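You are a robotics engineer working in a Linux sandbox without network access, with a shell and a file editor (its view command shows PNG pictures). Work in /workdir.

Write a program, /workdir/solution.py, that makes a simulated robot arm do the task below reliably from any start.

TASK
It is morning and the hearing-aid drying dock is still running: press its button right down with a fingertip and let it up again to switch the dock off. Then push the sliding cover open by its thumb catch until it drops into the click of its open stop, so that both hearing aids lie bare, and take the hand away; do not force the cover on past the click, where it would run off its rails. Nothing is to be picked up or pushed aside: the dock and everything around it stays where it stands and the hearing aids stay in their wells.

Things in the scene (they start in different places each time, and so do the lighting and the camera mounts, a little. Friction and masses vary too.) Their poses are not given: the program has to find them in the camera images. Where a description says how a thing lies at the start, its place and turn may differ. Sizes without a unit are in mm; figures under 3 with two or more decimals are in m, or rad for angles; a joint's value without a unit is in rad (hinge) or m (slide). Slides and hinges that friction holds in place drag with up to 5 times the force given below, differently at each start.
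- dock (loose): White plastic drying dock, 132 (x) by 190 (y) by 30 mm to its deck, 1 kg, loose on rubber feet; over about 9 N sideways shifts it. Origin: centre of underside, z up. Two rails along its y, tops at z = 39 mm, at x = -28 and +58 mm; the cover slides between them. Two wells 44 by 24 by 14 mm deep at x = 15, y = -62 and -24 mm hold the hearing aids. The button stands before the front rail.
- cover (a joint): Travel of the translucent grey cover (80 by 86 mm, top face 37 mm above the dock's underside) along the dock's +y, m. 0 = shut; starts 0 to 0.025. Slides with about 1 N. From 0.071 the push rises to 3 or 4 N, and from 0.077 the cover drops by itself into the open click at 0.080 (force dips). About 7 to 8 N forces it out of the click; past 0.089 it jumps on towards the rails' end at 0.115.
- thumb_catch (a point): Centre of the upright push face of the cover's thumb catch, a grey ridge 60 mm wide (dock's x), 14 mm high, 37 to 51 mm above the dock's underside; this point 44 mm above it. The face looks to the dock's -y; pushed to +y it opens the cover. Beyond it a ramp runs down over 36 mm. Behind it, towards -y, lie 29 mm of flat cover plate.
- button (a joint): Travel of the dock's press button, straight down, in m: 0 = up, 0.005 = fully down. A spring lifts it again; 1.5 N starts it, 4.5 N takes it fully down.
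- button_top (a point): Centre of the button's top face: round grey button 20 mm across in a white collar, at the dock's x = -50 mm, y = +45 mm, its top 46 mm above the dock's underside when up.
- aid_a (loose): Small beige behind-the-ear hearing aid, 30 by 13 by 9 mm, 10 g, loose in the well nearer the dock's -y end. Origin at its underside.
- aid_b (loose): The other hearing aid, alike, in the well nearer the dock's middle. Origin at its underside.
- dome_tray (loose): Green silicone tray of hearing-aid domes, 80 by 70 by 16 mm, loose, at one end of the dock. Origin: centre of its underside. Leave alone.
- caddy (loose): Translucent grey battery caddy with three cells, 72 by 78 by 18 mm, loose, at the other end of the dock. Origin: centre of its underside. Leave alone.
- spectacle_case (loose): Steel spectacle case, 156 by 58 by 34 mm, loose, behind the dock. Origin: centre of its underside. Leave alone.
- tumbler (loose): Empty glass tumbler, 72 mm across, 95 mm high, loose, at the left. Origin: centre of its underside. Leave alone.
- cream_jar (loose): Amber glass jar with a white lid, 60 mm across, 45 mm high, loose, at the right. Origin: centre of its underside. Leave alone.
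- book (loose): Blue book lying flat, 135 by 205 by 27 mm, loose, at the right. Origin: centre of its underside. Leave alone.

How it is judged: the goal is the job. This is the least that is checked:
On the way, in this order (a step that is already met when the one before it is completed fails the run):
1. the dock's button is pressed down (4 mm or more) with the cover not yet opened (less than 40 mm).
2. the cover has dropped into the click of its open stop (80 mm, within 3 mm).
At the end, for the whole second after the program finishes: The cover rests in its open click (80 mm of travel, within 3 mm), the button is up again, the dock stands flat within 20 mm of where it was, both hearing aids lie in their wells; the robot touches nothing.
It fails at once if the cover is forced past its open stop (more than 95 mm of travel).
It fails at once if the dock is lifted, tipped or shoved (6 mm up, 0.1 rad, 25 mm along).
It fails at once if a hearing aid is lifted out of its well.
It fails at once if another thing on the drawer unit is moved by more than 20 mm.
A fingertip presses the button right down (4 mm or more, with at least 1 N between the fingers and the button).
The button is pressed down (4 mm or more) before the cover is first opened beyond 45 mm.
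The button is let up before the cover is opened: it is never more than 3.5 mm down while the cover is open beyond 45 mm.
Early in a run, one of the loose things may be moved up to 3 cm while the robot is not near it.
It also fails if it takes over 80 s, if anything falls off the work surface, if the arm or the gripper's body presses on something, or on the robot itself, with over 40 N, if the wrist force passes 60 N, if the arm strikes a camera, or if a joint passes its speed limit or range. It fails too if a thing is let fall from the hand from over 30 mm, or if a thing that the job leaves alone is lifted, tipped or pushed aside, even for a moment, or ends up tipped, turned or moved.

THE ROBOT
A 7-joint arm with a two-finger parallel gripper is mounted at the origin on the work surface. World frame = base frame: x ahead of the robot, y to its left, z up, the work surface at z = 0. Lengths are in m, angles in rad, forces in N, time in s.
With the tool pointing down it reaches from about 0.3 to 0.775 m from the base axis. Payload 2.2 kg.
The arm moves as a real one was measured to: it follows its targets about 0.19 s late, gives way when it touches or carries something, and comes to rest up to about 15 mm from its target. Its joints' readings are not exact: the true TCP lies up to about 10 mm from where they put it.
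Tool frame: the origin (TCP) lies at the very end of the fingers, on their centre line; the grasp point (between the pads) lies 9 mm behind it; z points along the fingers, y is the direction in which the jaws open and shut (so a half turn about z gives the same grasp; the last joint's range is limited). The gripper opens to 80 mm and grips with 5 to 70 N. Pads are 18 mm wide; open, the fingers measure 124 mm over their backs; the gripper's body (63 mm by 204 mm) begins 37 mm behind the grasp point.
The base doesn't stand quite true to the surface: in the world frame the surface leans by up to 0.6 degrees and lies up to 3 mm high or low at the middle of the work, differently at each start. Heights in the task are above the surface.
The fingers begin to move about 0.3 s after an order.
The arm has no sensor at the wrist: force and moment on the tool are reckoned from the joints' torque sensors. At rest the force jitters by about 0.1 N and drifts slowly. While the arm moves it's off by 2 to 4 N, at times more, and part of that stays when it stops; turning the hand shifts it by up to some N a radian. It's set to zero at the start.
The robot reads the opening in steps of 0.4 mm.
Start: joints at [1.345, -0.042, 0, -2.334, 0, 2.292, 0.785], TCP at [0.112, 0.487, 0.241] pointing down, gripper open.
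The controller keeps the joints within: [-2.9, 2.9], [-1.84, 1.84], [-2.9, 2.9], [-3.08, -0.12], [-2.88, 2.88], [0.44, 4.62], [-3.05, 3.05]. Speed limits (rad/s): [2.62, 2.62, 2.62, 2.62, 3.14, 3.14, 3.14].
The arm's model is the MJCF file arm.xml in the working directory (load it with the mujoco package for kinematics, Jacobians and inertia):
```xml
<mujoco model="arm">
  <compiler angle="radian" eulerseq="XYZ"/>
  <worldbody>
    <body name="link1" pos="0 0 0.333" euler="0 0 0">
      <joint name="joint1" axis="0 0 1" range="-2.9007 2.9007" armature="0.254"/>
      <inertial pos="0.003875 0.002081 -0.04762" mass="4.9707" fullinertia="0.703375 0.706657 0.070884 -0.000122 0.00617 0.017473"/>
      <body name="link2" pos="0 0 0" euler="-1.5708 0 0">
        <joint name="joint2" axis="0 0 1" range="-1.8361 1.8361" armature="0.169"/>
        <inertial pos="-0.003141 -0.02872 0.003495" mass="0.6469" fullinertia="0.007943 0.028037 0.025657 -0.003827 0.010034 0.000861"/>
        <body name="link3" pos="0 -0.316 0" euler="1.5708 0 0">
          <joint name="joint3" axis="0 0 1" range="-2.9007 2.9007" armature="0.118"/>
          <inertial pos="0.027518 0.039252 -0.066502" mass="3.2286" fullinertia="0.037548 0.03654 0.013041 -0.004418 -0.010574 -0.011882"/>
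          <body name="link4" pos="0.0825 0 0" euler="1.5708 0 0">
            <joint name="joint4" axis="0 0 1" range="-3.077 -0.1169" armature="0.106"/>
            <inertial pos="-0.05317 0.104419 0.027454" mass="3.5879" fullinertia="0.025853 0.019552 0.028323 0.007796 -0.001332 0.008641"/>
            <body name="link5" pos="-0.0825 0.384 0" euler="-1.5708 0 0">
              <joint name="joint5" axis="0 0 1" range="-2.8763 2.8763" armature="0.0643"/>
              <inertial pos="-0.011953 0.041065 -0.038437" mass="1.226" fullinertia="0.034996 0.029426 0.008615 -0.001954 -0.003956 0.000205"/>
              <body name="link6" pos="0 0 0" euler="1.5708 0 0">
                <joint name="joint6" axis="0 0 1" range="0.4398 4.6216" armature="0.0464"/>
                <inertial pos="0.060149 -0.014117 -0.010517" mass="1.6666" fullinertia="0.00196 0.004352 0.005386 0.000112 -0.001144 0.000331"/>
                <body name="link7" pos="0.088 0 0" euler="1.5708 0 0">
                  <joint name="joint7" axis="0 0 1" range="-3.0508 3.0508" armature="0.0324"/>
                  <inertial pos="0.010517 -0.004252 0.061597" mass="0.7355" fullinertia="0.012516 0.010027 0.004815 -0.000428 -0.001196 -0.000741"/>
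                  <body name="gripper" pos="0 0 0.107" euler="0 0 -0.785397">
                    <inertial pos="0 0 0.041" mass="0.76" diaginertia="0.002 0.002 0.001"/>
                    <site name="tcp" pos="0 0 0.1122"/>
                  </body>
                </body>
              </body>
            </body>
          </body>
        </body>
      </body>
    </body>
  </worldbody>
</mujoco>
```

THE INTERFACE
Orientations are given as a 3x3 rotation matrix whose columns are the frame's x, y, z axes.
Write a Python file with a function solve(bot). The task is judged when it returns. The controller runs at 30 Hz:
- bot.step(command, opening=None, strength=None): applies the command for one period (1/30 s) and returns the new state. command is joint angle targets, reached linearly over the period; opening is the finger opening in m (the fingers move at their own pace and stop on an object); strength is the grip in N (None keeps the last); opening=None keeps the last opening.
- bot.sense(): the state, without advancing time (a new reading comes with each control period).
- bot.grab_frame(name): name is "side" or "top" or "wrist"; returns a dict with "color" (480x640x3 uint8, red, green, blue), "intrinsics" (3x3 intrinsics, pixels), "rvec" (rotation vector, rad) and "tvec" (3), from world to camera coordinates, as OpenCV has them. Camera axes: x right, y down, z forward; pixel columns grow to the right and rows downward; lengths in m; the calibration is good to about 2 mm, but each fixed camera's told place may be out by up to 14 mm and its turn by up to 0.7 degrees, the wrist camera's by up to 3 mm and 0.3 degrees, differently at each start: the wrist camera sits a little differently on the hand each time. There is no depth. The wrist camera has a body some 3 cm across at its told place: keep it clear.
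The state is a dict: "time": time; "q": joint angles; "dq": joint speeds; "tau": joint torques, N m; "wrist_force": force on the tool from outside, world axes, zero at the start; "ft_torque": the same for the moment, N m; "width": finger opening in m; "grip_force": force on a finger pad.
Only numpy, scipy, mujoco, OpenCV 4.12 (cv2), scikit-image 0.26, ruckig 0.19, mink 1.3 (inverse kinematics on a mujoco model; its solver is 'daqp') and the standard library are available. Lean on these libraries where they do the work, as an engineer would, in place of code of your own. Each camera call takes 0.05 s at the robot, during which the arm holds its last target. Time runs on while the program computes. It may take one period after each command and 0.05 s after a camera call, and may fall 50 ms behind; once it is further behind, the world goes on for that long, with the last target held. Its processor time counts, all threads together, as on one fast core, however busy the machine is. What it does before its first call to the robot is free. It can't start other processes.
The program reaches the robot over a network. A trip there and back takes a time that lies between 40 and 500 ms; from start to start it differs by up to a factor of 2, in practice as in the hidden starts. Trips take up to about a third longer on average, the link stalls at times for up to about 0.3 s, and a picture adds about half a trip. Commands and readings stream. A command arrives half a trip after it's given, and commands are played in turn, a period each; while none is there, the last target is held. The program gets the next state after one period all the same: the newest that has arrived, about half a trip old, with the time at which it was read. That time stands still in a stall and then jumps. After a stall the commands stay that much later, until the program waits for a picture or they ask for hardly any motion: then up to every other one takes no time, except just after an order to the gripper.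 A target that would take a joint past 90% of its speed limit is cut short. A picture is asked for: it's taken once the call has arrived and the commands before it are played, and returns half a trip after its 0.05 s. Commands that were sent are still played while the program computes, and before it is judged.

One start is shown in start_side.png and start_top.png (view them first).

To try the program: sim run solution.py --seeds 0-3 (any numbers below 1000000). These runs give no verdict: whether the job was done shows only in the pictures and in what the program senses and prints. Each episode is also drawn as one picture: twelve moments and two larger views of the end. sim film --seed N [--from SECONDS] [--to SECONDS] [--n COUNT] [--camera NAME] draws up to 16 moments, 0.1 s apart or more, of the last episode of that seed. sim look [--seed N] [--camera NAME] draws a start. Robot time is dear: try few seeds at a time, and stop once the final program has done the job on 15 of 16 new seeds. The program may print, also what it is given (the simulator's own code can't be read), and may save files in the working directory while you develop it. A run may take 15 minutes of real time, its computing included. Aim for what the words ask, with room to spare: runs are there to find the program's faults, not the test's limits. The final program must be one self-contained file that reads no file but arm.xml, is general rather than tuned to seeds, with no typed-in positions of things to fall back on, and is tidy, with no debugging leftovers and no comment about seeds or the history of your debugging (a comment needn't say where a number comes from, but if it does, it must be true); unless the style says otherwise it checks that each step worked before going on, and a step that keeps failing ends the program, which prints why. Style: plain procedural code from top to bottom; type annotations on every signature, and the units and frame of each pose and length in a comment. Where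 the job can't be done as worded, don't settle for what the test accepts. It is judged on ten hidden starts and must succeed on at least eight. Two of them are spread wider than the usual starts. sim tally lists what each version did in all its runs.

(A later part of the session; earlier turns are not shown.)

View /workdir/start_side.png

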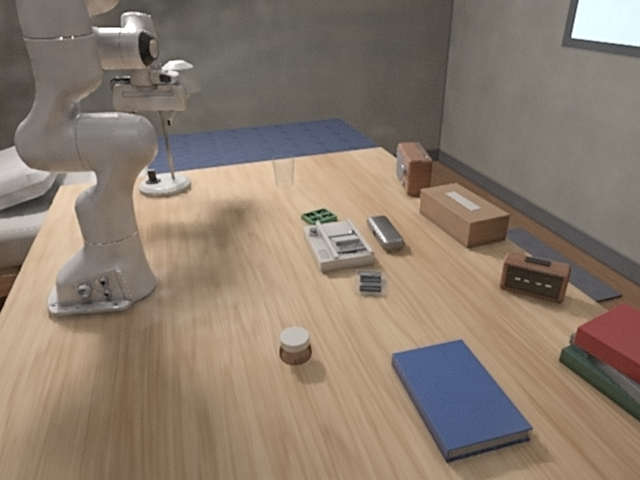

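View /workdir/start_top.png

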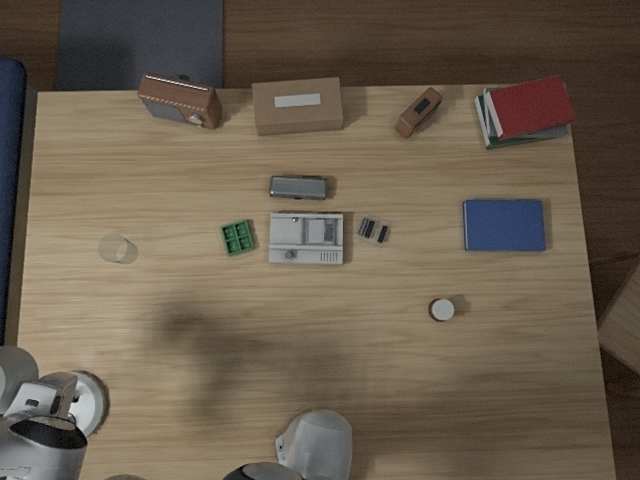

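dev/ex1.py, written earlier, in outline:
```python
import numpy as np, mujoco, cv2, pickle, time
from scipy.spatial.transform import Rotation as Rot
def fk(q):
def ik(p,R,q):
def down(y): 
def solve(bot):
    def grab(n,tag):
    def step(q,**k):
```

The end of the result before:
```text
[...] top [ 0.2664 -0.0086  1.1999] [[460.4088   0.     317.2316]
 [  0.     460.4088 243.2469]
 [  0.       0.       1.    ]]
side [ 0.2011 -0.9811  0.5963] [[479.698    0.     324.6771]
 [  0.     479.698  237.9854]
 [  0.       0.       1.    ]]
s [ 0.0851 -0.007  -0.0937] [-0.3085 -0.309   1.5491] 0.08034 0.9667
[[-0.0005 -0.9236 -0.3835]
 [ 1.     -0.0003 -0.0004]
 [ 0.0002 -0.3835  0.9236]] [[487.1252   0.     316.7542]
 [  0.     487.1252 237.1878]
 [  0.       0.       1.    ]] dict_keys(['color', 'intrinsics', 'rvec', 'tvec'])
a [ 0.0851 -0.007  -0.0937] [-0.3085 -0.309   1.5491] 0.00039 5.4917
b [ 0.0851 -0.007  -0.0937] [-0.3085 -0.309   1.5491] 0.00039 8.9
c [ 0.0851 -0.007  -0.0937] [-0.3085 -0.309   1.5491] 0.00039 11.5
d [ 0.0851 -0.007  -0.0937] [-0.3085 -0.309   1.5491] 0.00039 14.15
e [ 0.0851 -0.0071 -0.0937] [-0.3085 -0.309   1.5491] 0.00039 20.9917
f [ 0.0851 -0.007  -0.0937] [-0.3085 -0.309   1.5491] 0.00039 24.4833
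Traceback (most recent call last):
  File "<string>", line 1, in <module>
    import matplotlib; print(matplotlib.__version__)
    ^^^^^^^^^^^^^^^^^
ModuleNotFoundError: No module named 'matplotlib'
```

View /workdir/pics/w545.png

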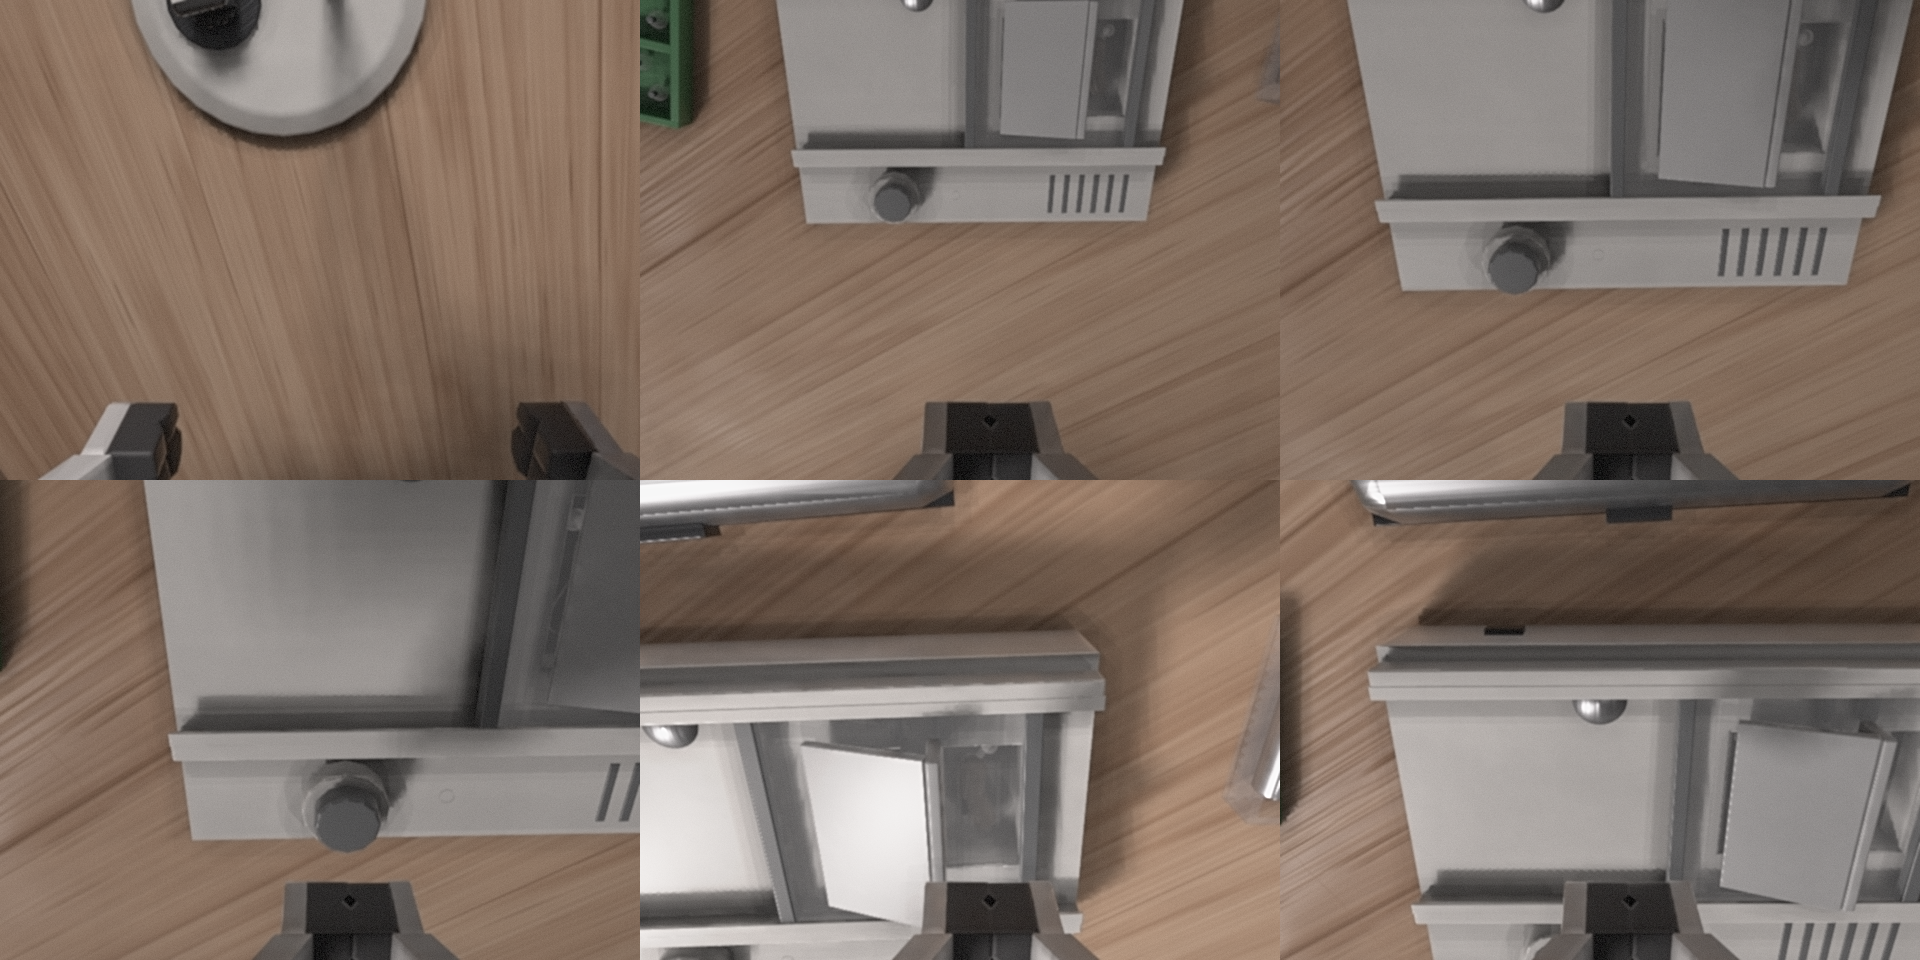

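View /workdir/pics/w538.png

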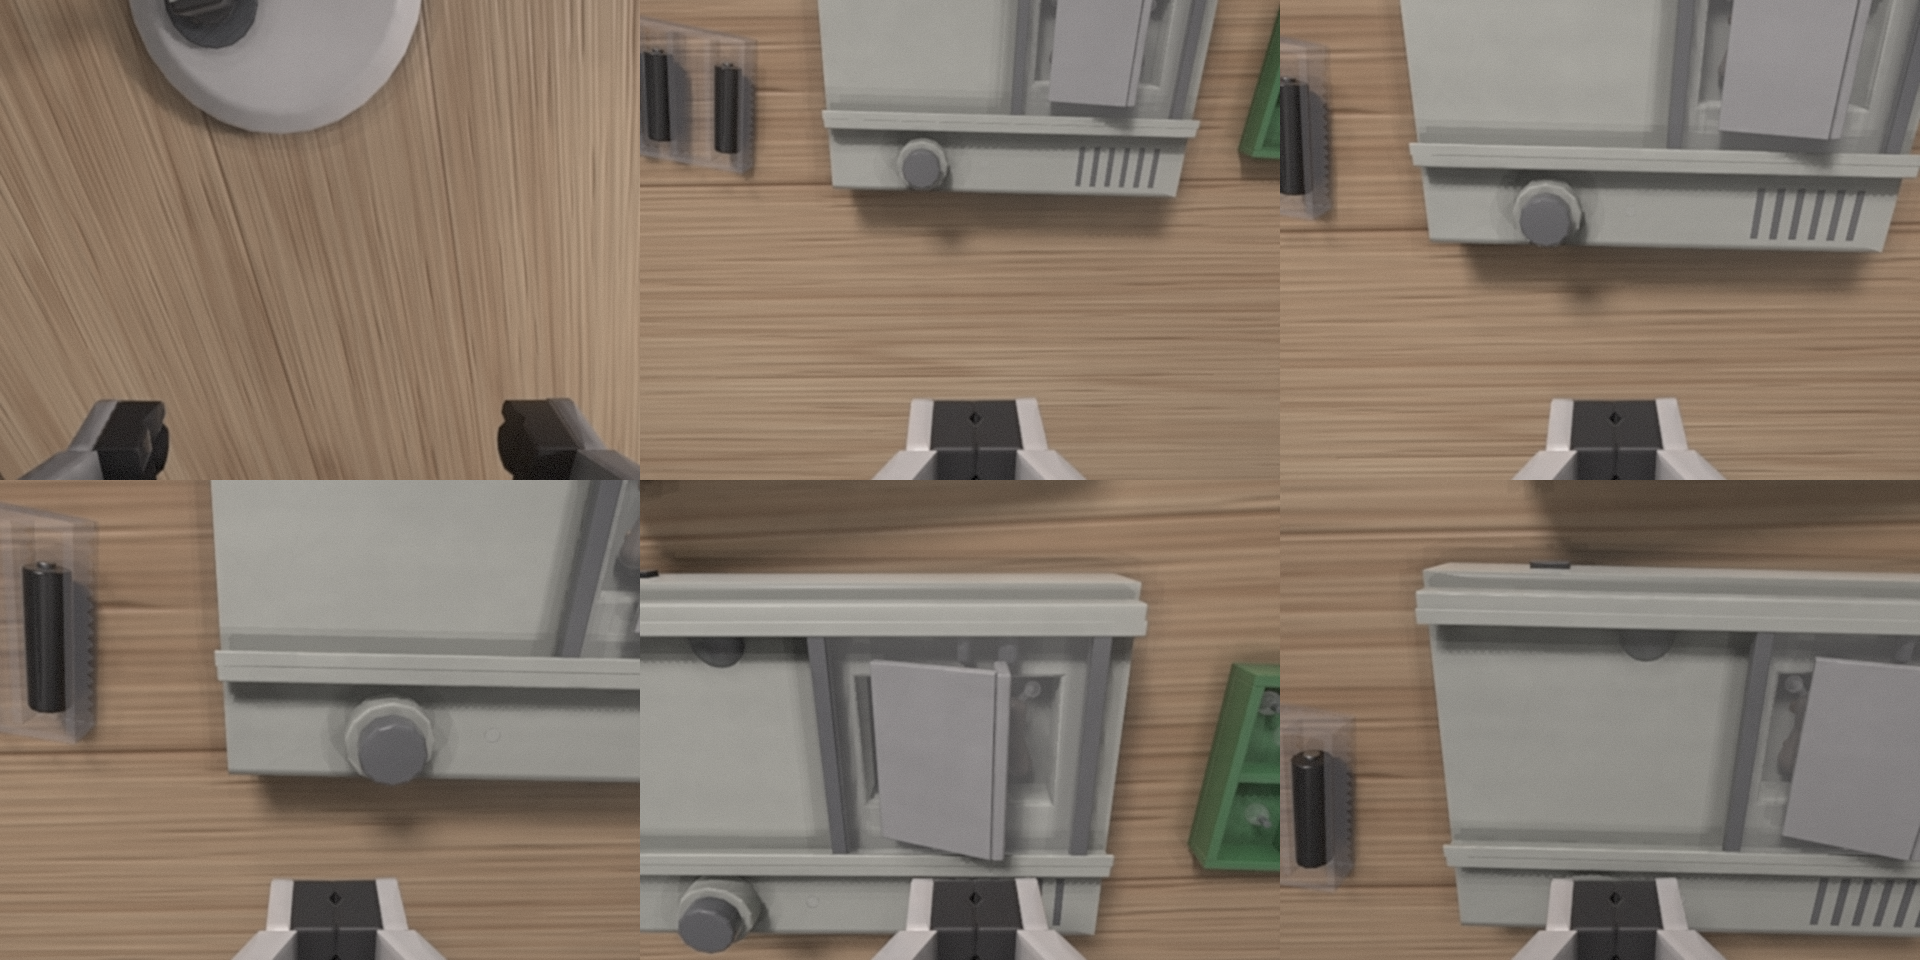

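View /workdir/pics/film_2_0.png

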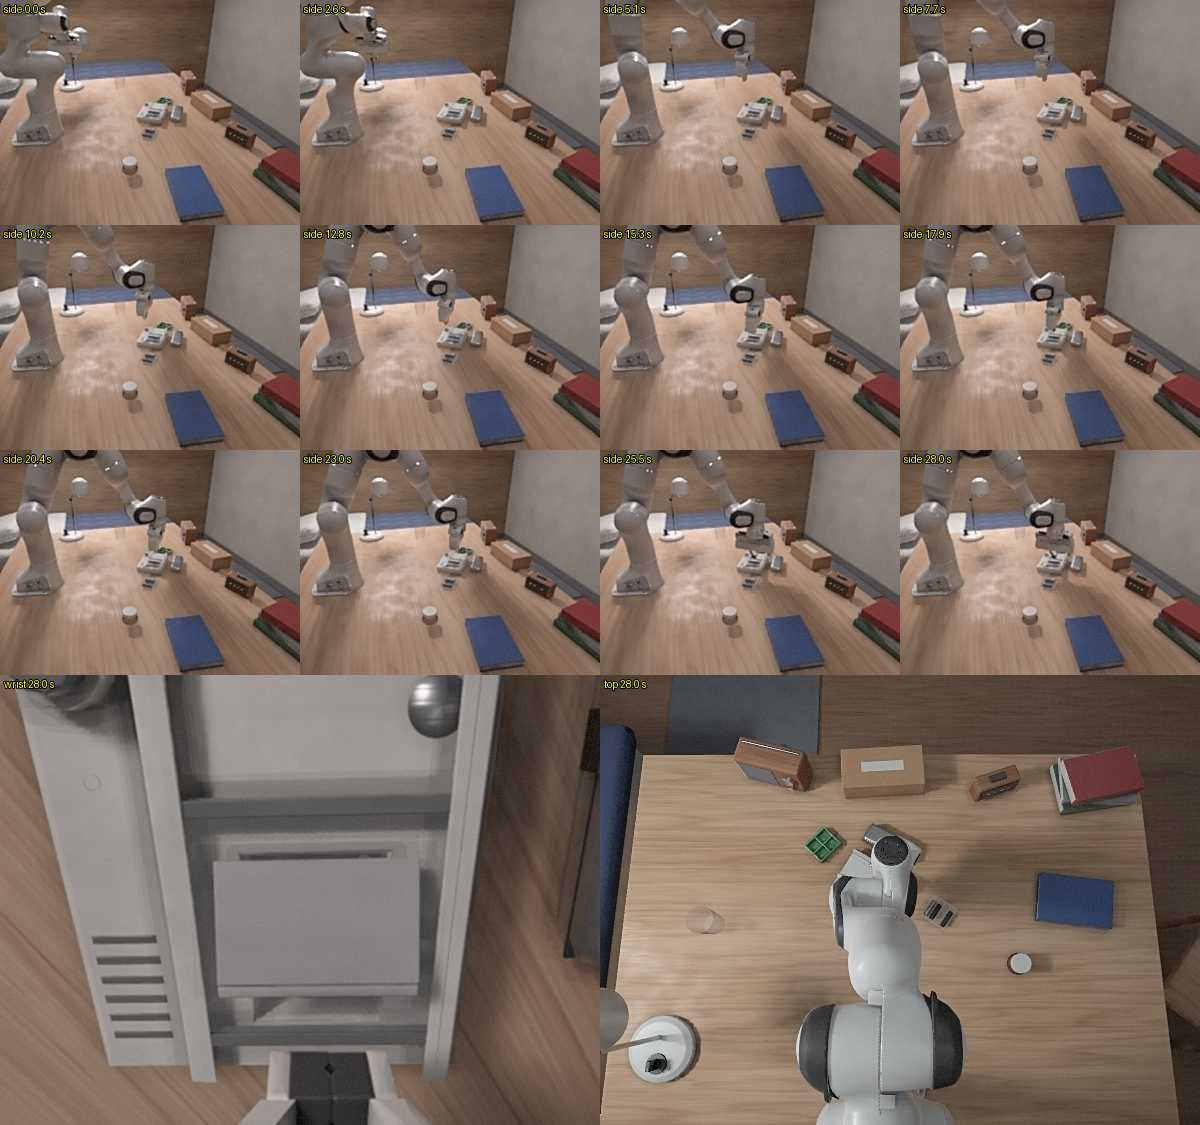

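```bash
cd /workdir; cat > dev/an2.py <<'EOF'
import sys; sys.path.insert(0,'dev')
from ex1 import *
np.set_printoptions(precision=2,suppress=True,linewidth=200)
def jac(q):
    fk(q);J=np.zeros((6,7)); mujoco.mj_jacSite(M,D,J[:3],J[3:],0);return J
Kq=np.diag([40,30,50,25,35,25,10.])
for k in (545,538):
    L,F,ctr,a=pickle.load(open(f'data/ex1_{k}.pkl','rb'))
    for tag,n,f,s,i in F:
        if n!='wrist' or i==0: continue
        q=np.array(s['q']);e=L[i-1][0]-q;J=jac(q)
        D.qvel[:]=0;mujoco.mj_forward(M,D)
        print(tag,np.sign(np.round(q-L[i-25][1]['q'],4)),*[ (Kq+J.T@np.diag([kx]*3+[15]*3)@J)@e for kx in (400,750)], s['tau']-D.qfrc_bias)
    t=np.array([s['time'] for q,s in L]); print(np.diff(t)[:130])
    W=[f['color'][...,::-1] for tag,n,f,s,i in F if n=='wrist']
    cv2.imwrite(f'pics/big{k}.png',cv2.resize(W[4],None,fx=3,fy=3,interpolation=cv2.INTER_CUBIC))
EOF
python dev/an2.py
```

View /workdir/pics/big538.png

```text
a [-1.  1.  0.  0.  0.  1.  1.] [-0.41 -0.55  0.59  1.28  0.14  1.29  0.27] [-0.27 -0.87  0.72  2.12  0.17  1.68  0.27] [ 5.14 -0.32  6.26 -0.23  1.18  0.33 -0.16]
b [ 0.  1.  0. -1.  0.  1.  1.] [-0.35 -0.98  0.67  1.15  0.17  1.23  0.27] [-0.16 -1.52  0.87  1.96  0.19  1.55  0.27] [ 5.81  0.26  7.36 -1.19  0.68  0.11 -0.2 ]
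c [1. 1. 0. 1. 0. 1. 1.] [ 0.73 -0.91  0.58  2.34  0.15  1.36  0.27] [ 1.28 -1.73  1.19  3.85  0.18  1.99  0.27] [ 7.23 -0.05  8.08  0.43  0.35  0.28 -0.21]
d [-1. -1.  1. -1.  0.  1. -1.] [ 0.28 -2.43  0.67  0.56 -0.17  1.02 -0.35] [ 0.45 -3.62  0.87  1.23 -0.16  1.16 -0.35] [ 6.05 -1.38  7.38 -2.38 -0.01 -0.34 -0.84]
e [ 1.  1.  0.  1.  0. -1.  1.] [ 0.79 -0.35  0.7   1.75  0.16 -0.33  0.28] [ 1.42 -1.08  1.4   2.83  0.21  0.1   0.28] [ 7.22  0.39  8.06  0.05  0.41 -1.38 -0.18]
f [-1. -1.  0. -1.  0.  1. -1.] [-0.5  -2.22 -0.33  0.29 -0.18  0.8  -0.35] [-0.93 -3.29 -0.8   0.77 -0.21  0.87 -0.35] [-0.81 -1.49 -0.51 -1.53 -0.28  0.03 -0.43]
[0.02 0.03 0.03 0.1  0.03 0.02 0.03 0.03 0.03 0.04 0.03 0.03 0.02 0.02 0.03 0.03 0.03 0.02 0.03 0.03 0.03 0.07 0.03 0.02 0.01 0.03 0.03 0.03 0.08 0.03 0.01 0.01 0.03 0.03 0.03 0.02 0.03 0.03 0.07
 0.03 0.03 0.06 0.03 0.03 0.03 0.03 0.03 0.02 0.   0.02 0.03 0.03 0.03 0.07 0.03 0.05 0.03 0.03 0.02 0.02 0.03 0.03 0.06 0.03 0.03 0.02 0.   0.02 0.03 0.03 0.08 0.03 0.02 0.   0.03 0.03 0.03 0.06
 0.03 0.03 0.04 0.03 0.03 0.02 0.03 0.03 0.03 0.02 0.   0.03 0.03 0.03 0.1  0.03 0.   0.02 0.03 0.03 0.03 0.08 0.03 0.01 0.   0.03 0.03 0.03 0.1  0.03 0.05 0.03 0.03 0.01 0.   0.03 0.03 0.03 0.09
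 0.03 0.02 0.03 1.6  0.03 0.03 0.03 0.02 0.03 0.03 0.03 0.04 0.03]
a [-1.  0.  0. -1.  0.  1.  1.] [-0.5  -0.39  0.5   0.71  0.13  1.12  0.27] [-0.42 -0.51  0.58  1.18  0.14  1.36  0.27] [-1.88 -0.53 -0.88  2.79  0.03  1.76  0.29]
b [ 0.  1.  0. -1.  0.  1.  0.] [-0.44 -0.86  0.57  1.01  0.16  1.12  0.28] [-0.32 -1.32  0.7   1.73  0.17  1.4   0.28] [-0.95 -0.1   0.13  2.08  0.08  1.29  0.2 ]
c [1. 1. 0. 1. 0. 1. 1.] [ 0.69 -0.72  0.46  2.19  0.14  1.28  0.28] [ 1.17 -1.41  1.    3.6   0.15  1.86  0.28] [-0.02 -0.65 -0.21  3.49  0.02  1.38  0.21]
d [-1.  1.  1.  1.  0. -1. -1.] [ 0.25 -0.27  0.55  1.55 -0.17 -0.47 -0.35] [ 0.39 -0.92  0.69  2.52 -0.16 -0.09 -0.35] [-1.   -0.95 -0.65  4.27 -0.17  0.13 -0.3 ]
e [ 1.  1.  0.  1.  0. -1.  1.] [ 0.76 -0.23  0.66  1.62  0.16 -0.43  0.28] [ 1.37 -0.87  1.33  2.6   0.19 -0.03  0.28] [ 1.09 -1.35  1.05  4.57 -0.14  0.3   0.06]
f [-1.  0.  0. -1.  0.  0. -1.] [-0.55 -0.43 -0.39 -0.16 -0.19 -0.58 -0.35] [-1.01 -0.73 -0.91 -0.18 -0.22 -0.64 -0.35] [-2.05 -0.4  -1.81 -0.4  -0.18 -0.63 -0.36]
[0.03 0.1  0.02 0.03 0.03 0.05 0.03 0.02 0.   0.03 0.03 0.07 0.   0.07 0.03 0.02 0.03 0.03 0.05 0.03 0.03 0.03 0.03 0.04 0.03 0.03 0.01 0.03 0.03 0.04 0.03 0.03 0.01 0.03 0.03 0.08 0.03 0.03 0.03
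 0.02 0.02 0.03 0.03 0.03 0.03 0.06 0.03 0.03 0.03 0.03 0.03 0.03 0.03 0.   0.02 0.03 0.02 0.02 0.03 0.03 0.1  0.03 0.03 0.03 0.03 0.03 0.02 0.03 0.03 0.05 0.03 0.03 0.03 0.03 0.03 0.03 0.03 0.03
 0.03 0.02 0.03 0.03 0.04 0.03 0.03 0.02 0.03 0.03 0.06 0.03 0.03 0.03 0.03 0.03 0.03 0.03 0.03 0.03 0.02 0.03 0.03 0.05 0.03 0.02 0.03 0.03 0.03 0.03 0.03 0.03 0.03 0.05 0.03 0.03 0.03 0.03 0.03
 0.03 0.03 0.03 1.28 0.03 0.03 0.03 0.03 0.03 0.03 0.05 0.03 0.03]
```

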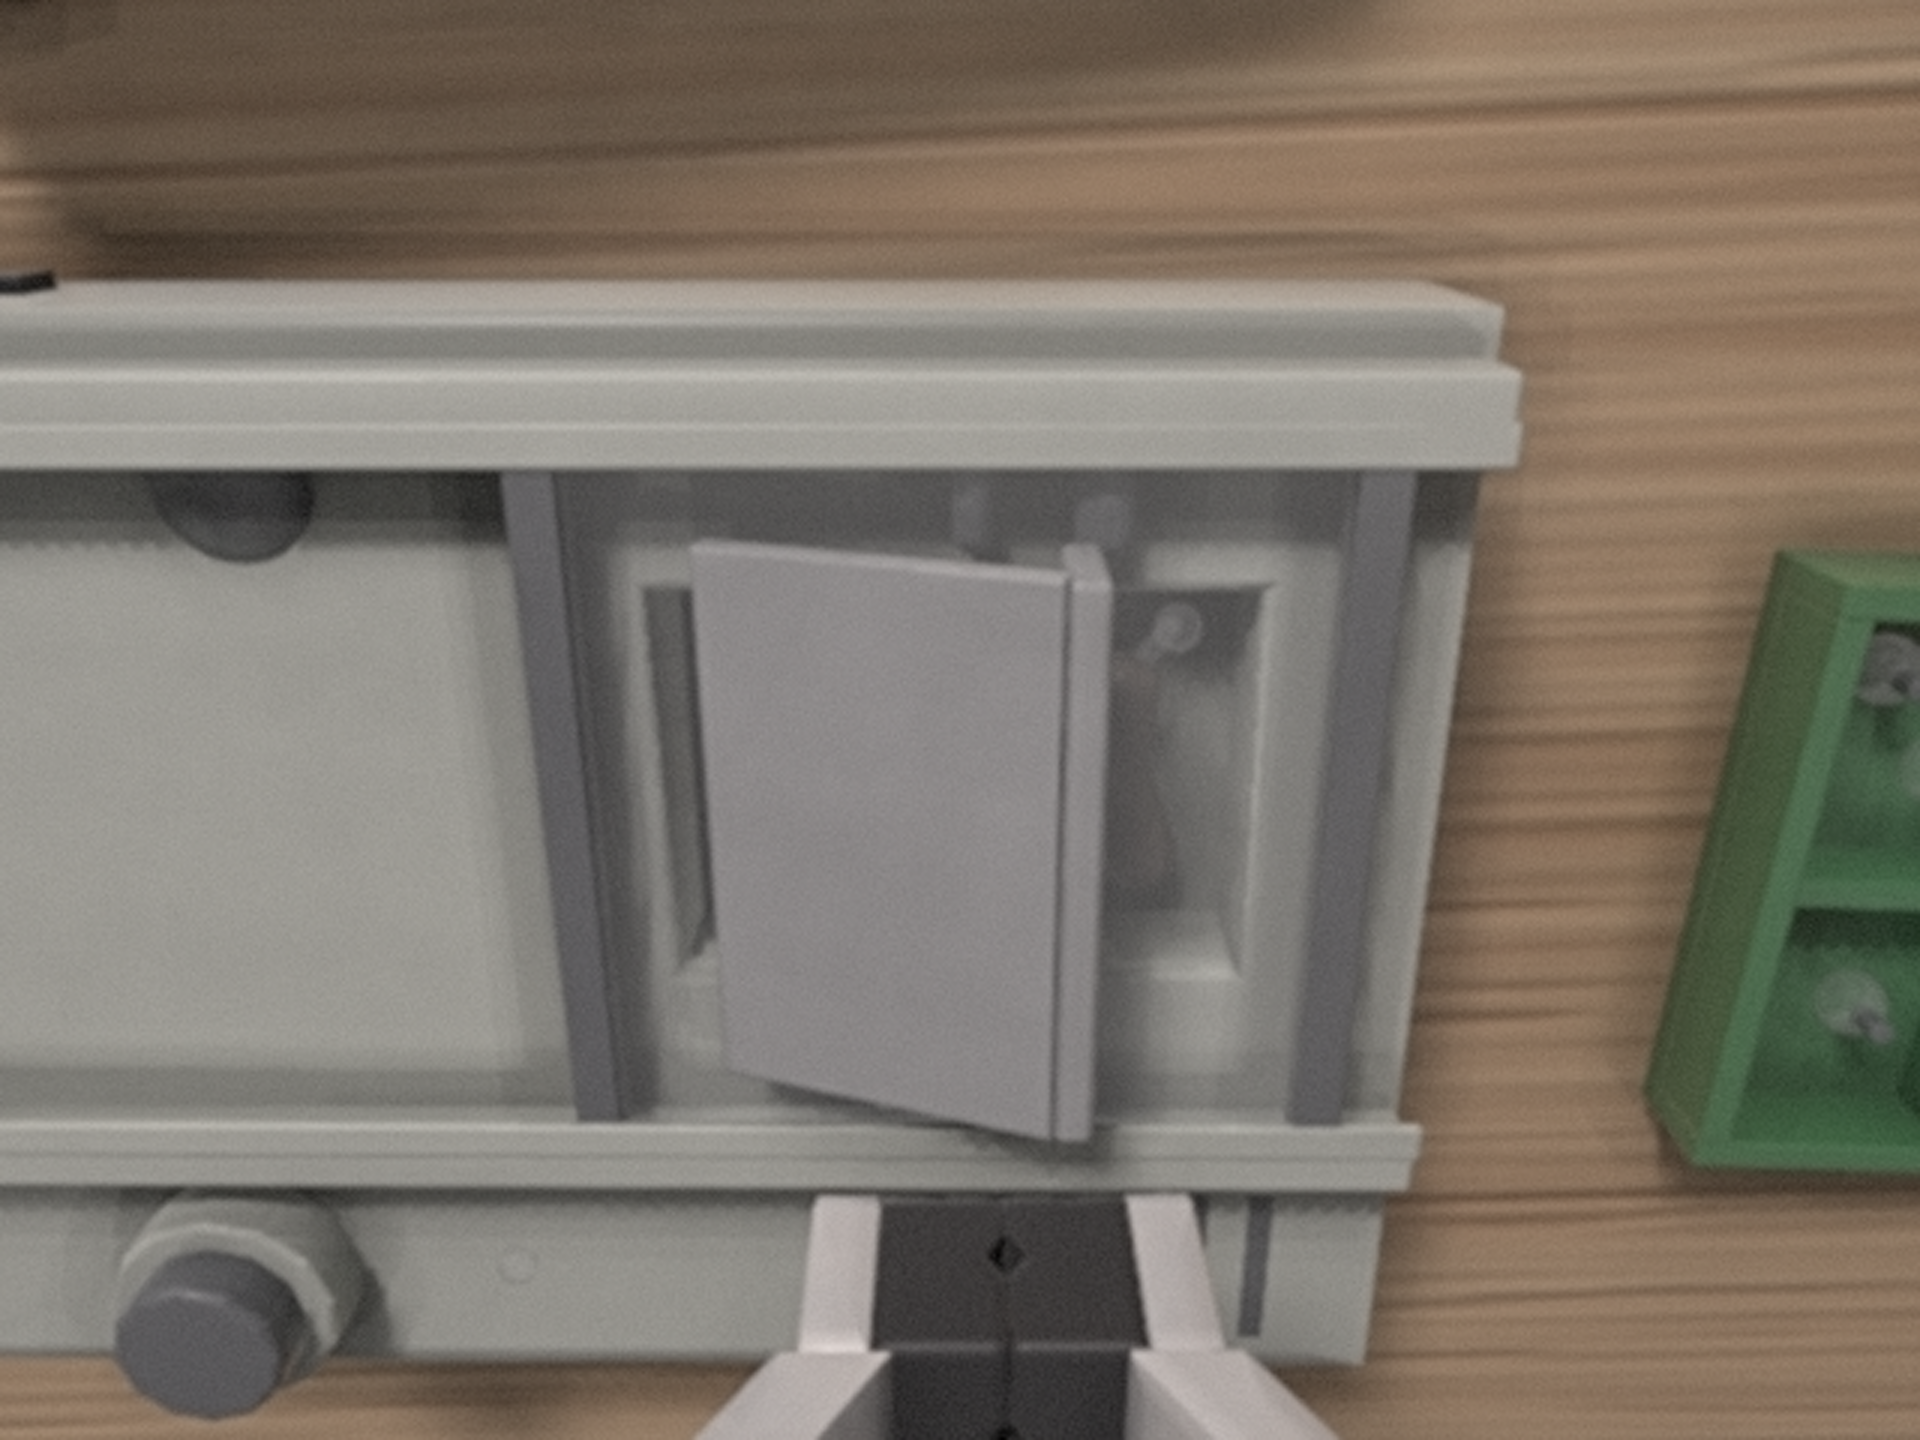

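```bash
cd /workdir; cat > dev/idarm.py <<'EOF'
import sys; sys.path.insert(0,'dev')
from ex1 import *
from scipy.optimize import least_squares
np.set_printoptions(precision=3,suppress=True,linewidth=200)
S=mujoco.MjModel.from_xml_path('arm.xml'); S.opt.gravity[:]=0; S.opt.timestep=1/240; S.dof_solimp[:,:2]=.9999; S.dof_solref[:,0]=.009; SD=mujoco.MjData(S)
segs=[]
for k in (545,538):
    L,F,ctr,a=pickle.load(open(f'data/ex1_{k}.pkl','rb'))
    W=[(s,i) for tag,n,f,s,i in F if n=='wrist']
    for (s0,i0),(s1,i1) in zip(W,W[1:]):
        l=L[i0:i1]; t=np.array([s['time'] for q,s in l]+[s1['time']]); Q=np.array([s['q'] for q,s in l]+[s1['q']])
        t0=np.median(t[:-1]-np.arange(len(l))/30)
        segs.append((np.array([q for q,s in l]),t-t0,Q))
def sim(x,C,q0):
    Kq=np.diag(np.array([40,30,50,25,35,25,10.])*np.exp(x[:7])); Kx=np.diag([400*np.exp(x[7])]*3+[15*np.exp(x[8])]*3)
    Dq=np.diag(np.array([4,6,5,5,3,2,1.])*np.exp(x[9:16])); Dx=np.diag([37*np.exp(x[16])]*3+[2*np.exp(x[17])]*3)
    S.dof_frictionloss[:]=np.abs(x[18:25]); b=x[25:32]
    mujoco.mj_resetData(S,SD); SD.qpos[:]=q0; mujoco.mj_forward(S,SD); out=[]; J=np.zeros((6,7)); prev=C[0]
    for c in list(C)+[C[-1]]*10:
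        mujoco.mj_jacSite(S,SD,J[:3],J[3:],0); K=Kq+J.T@Kx@J; B=Dq+J.T@Dx@J
        for j in range(8):
            SD.qfrc_applied[:]=K@(prev+(c-prev)*(j+1)/8-SD.qpos)-B@SD.qvel-b; mujoco.mj_step(S,SD)
        prev=c; out.append(SD.qpos.copy())
    return np.array(out)
def res(x):
    r=[]
    for n,(C,t,Q) in enumerate(segs):
        o=sim(x,C,Q[0]); T=np.arange(len(o))/30
        v=np.abs(np.gradient(Q,axis=0)).max(1,keepdims=True)*30
        v=np.convolve(v[:,0],np.ones(5)/5,'same')[:,None]
        e=lambda d:((np.array([np.interp(t-d,T,o[:,j]) for j in range(7)]).T-Q)/(1+v*15)*1000).ravel()
        from scipy.optimize import minimize_scalar
        d=minimize_scalar(lambda d:(e(d)**2).sum(),bounds=(0,.8),method='bounded',options=dict(xatol=1e-7)).x; DD[n]=d
        r.append(e(d))
    return np.r_[np.concatenate(r),x[:18]*4]
DD=np.zeros(len(segs))
x0=np.r_[np.zeros(18),.58,1,.5,.9,.17,.85,.31,.15,-1.3,.1,1.2,0,.4,-.04]
if __name__=='__main__':
    print(res(x0).std())
    from multiprocessing import Pool
    P=Pool(4)
    def jac(x):
        R=P.map(res,[x]+[x+.01*e for e in np.eye(32)]); return (np.array(R[1:])-R[0]).T/.01
    x=least_squares(res,x0,jac,loss='soft_l1',max_nfev=15).x
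    print(res(x).std(),DD); print(np.exp(x[:9]),np.exp(x[9:18]),x[18:25],x[25:]); np.save('data/arm.npy',x)
EOF
OMP_NUM_THREADS=1 python dev/idarm.py
```

```bash
cd /workdir; cat > dev/geo0.py <<'EOF'
import sys; sys.path.insert(0,'dev')
from ex1 import *
np.set_printoptions(precision=1,suppress=True,linewidth=200)
L,F,ctr,a=pickle.load(open(f'data/ex1_538.pkl','rb'))
f=[f for tag,n,f,s,i in F if n=='wrist'][4]; K=np.array(f['intrinsics'])
px=lambda p:(np.array(p,float)+.5)/3-.5
obj=np.array([[-66,-95,30],[66,-95,30],[-50,45,46],[15-30,-52,51]],float)[:3]
img=px([[1364,1362],[1503,310],[199,1354]])
from scipy.optimize import least_squares
R0=cv2.Rodrigues(np.array(f['rvec']))[0]
def pr(x,P):
    R=R0@Rot.from_euler('z',x[3]).as_matrix(); c=(P-x[:3])@R.T@K.T; return c[:,:2]/c[:,2:]
r=least_squares(lambda x:(pr(x,obj)-img).ravel(),[100,-60,170,0]); x=r.x; print(x,r.fun)
R=R0@Rot.from_euler('z',x[3]).as_matrix()
def bp(n,p,z):
    d=R.T@np.linalg.inv(K)@np.r_[px(p),1]; print(n,x[:3]+d*(z-x[2])/d[2])
bp('backrail in',(1518,467),39);bp('backrail out',(1521,374),39);bp('front in',(1421,1128),39);bp('front out',(1408,1190),39)
bp('bar1',(502,475),37);bp('bar1',(553,475),37);bp('bar1',(580,1115),37);bp('bar1',(622,1115),37)
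bp('bar2',(1362,475),37);bp('bar2',(1415,475),37);bp('bar2',(1288,1120),37);bp('bar2',(1340,1120),37)
bp('ridge',(1111,585),51);bp('ridge',(1088,1140),51);bp('ridge',(1066,585),51);bp('ramp',(692,545),37);bp('ramp',(725,1066),37)
bp('vent',(1238,1336),30);bp('vent',(1260,1336),30);bp('bottom',(1425,283),2);bp('bl',(116,1345),46);bp('br',(283,1345),46)
bp('well',(1270,588),30);bp('well',(1238,975),30)
# finger
Rc=np.array([[-0.0005,-0.9236,-0.3835],[1,-0.0003,-0.0004],[0.0002,-0.3835,0.9236]]);C=np.array([85.1,-7,-93.7])
for p in [(815,1196),(1190,1195),(1004,1253),(880,1200),(1127,1200),(800,1352),(1222,1350)]:
    d=Rc@np.linalg.inv(K)@np.r_[px(p),1]; print(p,C+d*(9-C[0])/d[0])
I=[]
for k in (545,538):
    L,F,ctr,a=pickle.load(open(f'data/ex1_{k}.pkl','rb'))
    W=[f['color'][380:480,260:420,::-1] for tag,n,f,s,i in F if n=='wrist']
    I.append(cv2.hconcat([W[1],W[5]]))
cv2.imwrite('pics/z.png',cv2.resize(cv2.vconcat(I),None,fx=5,fy=5,interpolation=cv2.INTER_CUBIC))
EOF
python dev/geo0.py
```

View /workdir/pics/z.png

```text
1.928285662279402
0.4614945011682872 [0.438 0.454 0.442 0.435 0.445 0.441 0.327 0.365 0.337 0.344 0.354 0.341]
[1.01  0.942 1.142 1.644 1.015 1.541 0.792 0.895 0.861] [1.689 1.113 1.45  1.58  1.003 1.945 1.053 0.922 0.943] [0.786 1.153 0.905 0.77  0.397 1.086 0.259] [ 0.063 -1.408 -0.109  1.254  0.018  0.281 -0.029]
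```

```text
[ 82.2 -41.4 175.1  -0. ] [-1.4 -1.6  0.9  0.   0.1  1.4]
backrail in [ 52.7 -94.9  39. ]
backrail out [ 61.3 -93.9  39. ]
front in [-22.8 -95.   39. ]
front out [-31.5 -94.5  39. ]
bar1 [51.3  1.3 37. ]
bar1 [51.3 -3.6 37. ]
bar1 [-22.8   0.7  37. ]
bar1 [-22.7  -4.1  37. ]
bar2 [ 51.5 -80.9  37. ]
bar2 [ 51.5 -85.9  37. ]
bar2 [-23.3 -80.4  37. ]
bar2 [-23.3 -86.3  37. ]
ridge [ 44.7 -55.7  51. ]
ridge [-15.1 -55.9  51. ]
ridge [ 44.7 -51.8  51. ]
ramp [ 44.4 -16.4  37. ]
ramp [-16.  -16.3  37. ]
vent [-62.4 -78.9  30. ]
vent [-62.4 -81.7  30. ]
bottom [ 65.8 -95.7   2. ]
bl [-48.   54.2  46. ]
br [-48.  35.  46.]
well [ 38.1 -74.6  30. ]
well [ -8.4 -74.8  30. ]
(815, 1196) [  9.  -17.4  -5.7]
(1190, 1195) [ 9.  11.  -5.6]
(1004, 1253) [  9.   -3.3 -11.6]
(880, 1200) [  9.  -12.4  -6.1]
(1127, 1200) [ 9.   6.2 -6.1]
(800, 1352) [  9.  -17.1 -20.7]
(1222, 1350) [  9.   10.9 -20.5]
```

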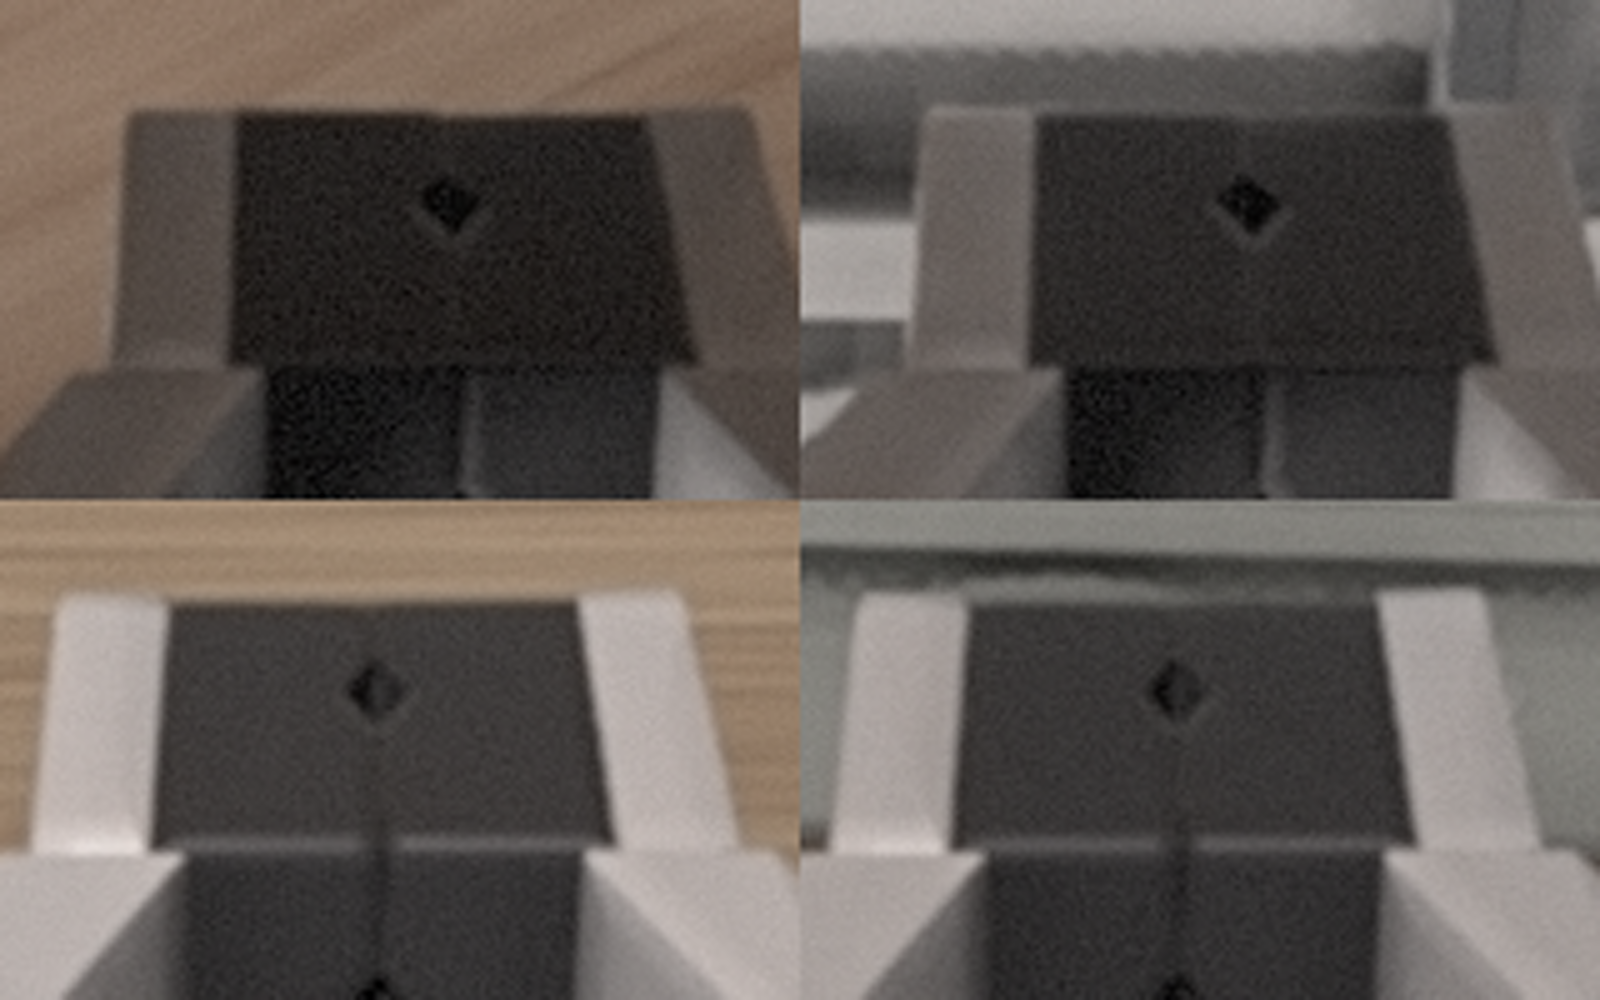

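```bash
cd /workdir; cat > dev/geo1.py <<'EOF'
import sys; sys.path.insert(0,'dev')
from ex1 import *
from scipy.optimize import least_squares
from scipy.ndimage import map_coordinates, gaussian_filter1d
np.set_printoptions(precision=2,suppress=True,linewidth=200)
# hand-picked corners: front +y, front -y, rail outer +y, rail outer -y, button
obj=np.array([[-66,95,30],[-66,-95,30],[-22.5,95,39],[-22.5,-95,39],[-50,45,46.]])
out=[]
for k,w,img in ((545,2,[[122,291],[566,284],[95,201],[601,196],[233,270]]),(538,1,[[193,185],[535,196],[182,111],[560,121],[281,171]])):
    L,F,ctr,a=pickle.load(open(f'data/ex1_{k}.pkl','rb'))
    f=[f for tag,n,f,s,i in F if n=='wrist'][w]; K=np.array(f['intrinsics']); R0=cv2.Rodrigues(np.array(f['rvec']))[0]
    def pr(x,P):
        c=((Rot.from_rotvec(x[3:]).apply(P)+x[:3])@R0.T+np.array(f['tvec'])*1000)@K.T; return c[:,:2]/c[:,2:]
    r=least_squares(lambda x:np.r_[(pr(x,obj)-img).ravel(),x[3:5]*100],np.r_[ctr*1000,0,0,a]); x=r.x; print(x-np.r_[ctr*1000,0,0,a],r.fun)
    X,Y=np.meshgrid(np.arange(30,-75,-.125),np.arange(105,-105,-.125),indexing='ij')
    uv=pr(x,np.c_[X.ravel(),Y.ravel(),np.full(X.size,30)]).reshape(*X.shape,2).astype(np.float32)
    im=cv2.remap(f['color'],uv,None,cv2.INTER_CUBIC); out.append(im[...,::-1]); g=im.mean(2)
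    from scipy.signal import find_peaks
    p=gaussian_filter1d(g[(X[:,0]<-45)&(X[:,0]>-58)].mean(0),2,order=1); print('y',Y[0][find_peaks(np.abs(p),height=1.5)[0]])
    for y in (-40,-56,-80):
        p=gaussian_filter1d(g[:,np.abs(Y[0]-y)<.6].mean(1),2,order=1); print('x',X[:,0][find_peaks(np.abs(p),height=1.5)[0]])
cv2.imwrite('pics/z.png',cv2.vconcat(out))
EOF
python dev/geo1.py
```

View /workdir/pics/z.png

```text
[-6.25 -6.65  8.19  0.01 -0.    0.01] [ 0.44 -0.91  0.08  0.44  0.17 -1.16 -0.3  -0.99 -0.34  2.63  0.51 -0.19]
y [ 95.38  57.75  25.62 -38.88 -41.38 -46.62 -49.62 -54.75 -57.5  -62.62 -65.75 -70.88 -73.62 -78.75 -81.62 -95.  ]
x [-20.5  -25.75 -35.   -39.25 -61.   -66.  ]
x [-21.88 -25.75 -35.12 -39.12 -60.88 -66.  ]
x [-25.75 -34.88 -39.25 -61.   -65.88]
[ 14.54 -22.25   4.8   -0.01  -0.01  -0.02] [ 0.05  2.18 -0.39  0.52  0.18 -1.05 -0.04 -0.27  0.18 -1.15 -0.63 -0.93]
y [ 95.38  56.38  35.88  32.62  30.75 -38.5  -41.38 -46.5  -49.5  -54.5  -57.5  -62.62 -65.5  -70.5  -73.62 -78.62 -81.62 -95.12]
x [-17.   -23.75 -32.75 -39.25 -41.25 -61.38 -66.12]
x [-17.62 -29.   -32.75 -39.25 -61.25 -64.88 -66.  ]
x [-23.75 -32.75 -39.12 -61.25 -64.12 -65.5  -66.25]
```

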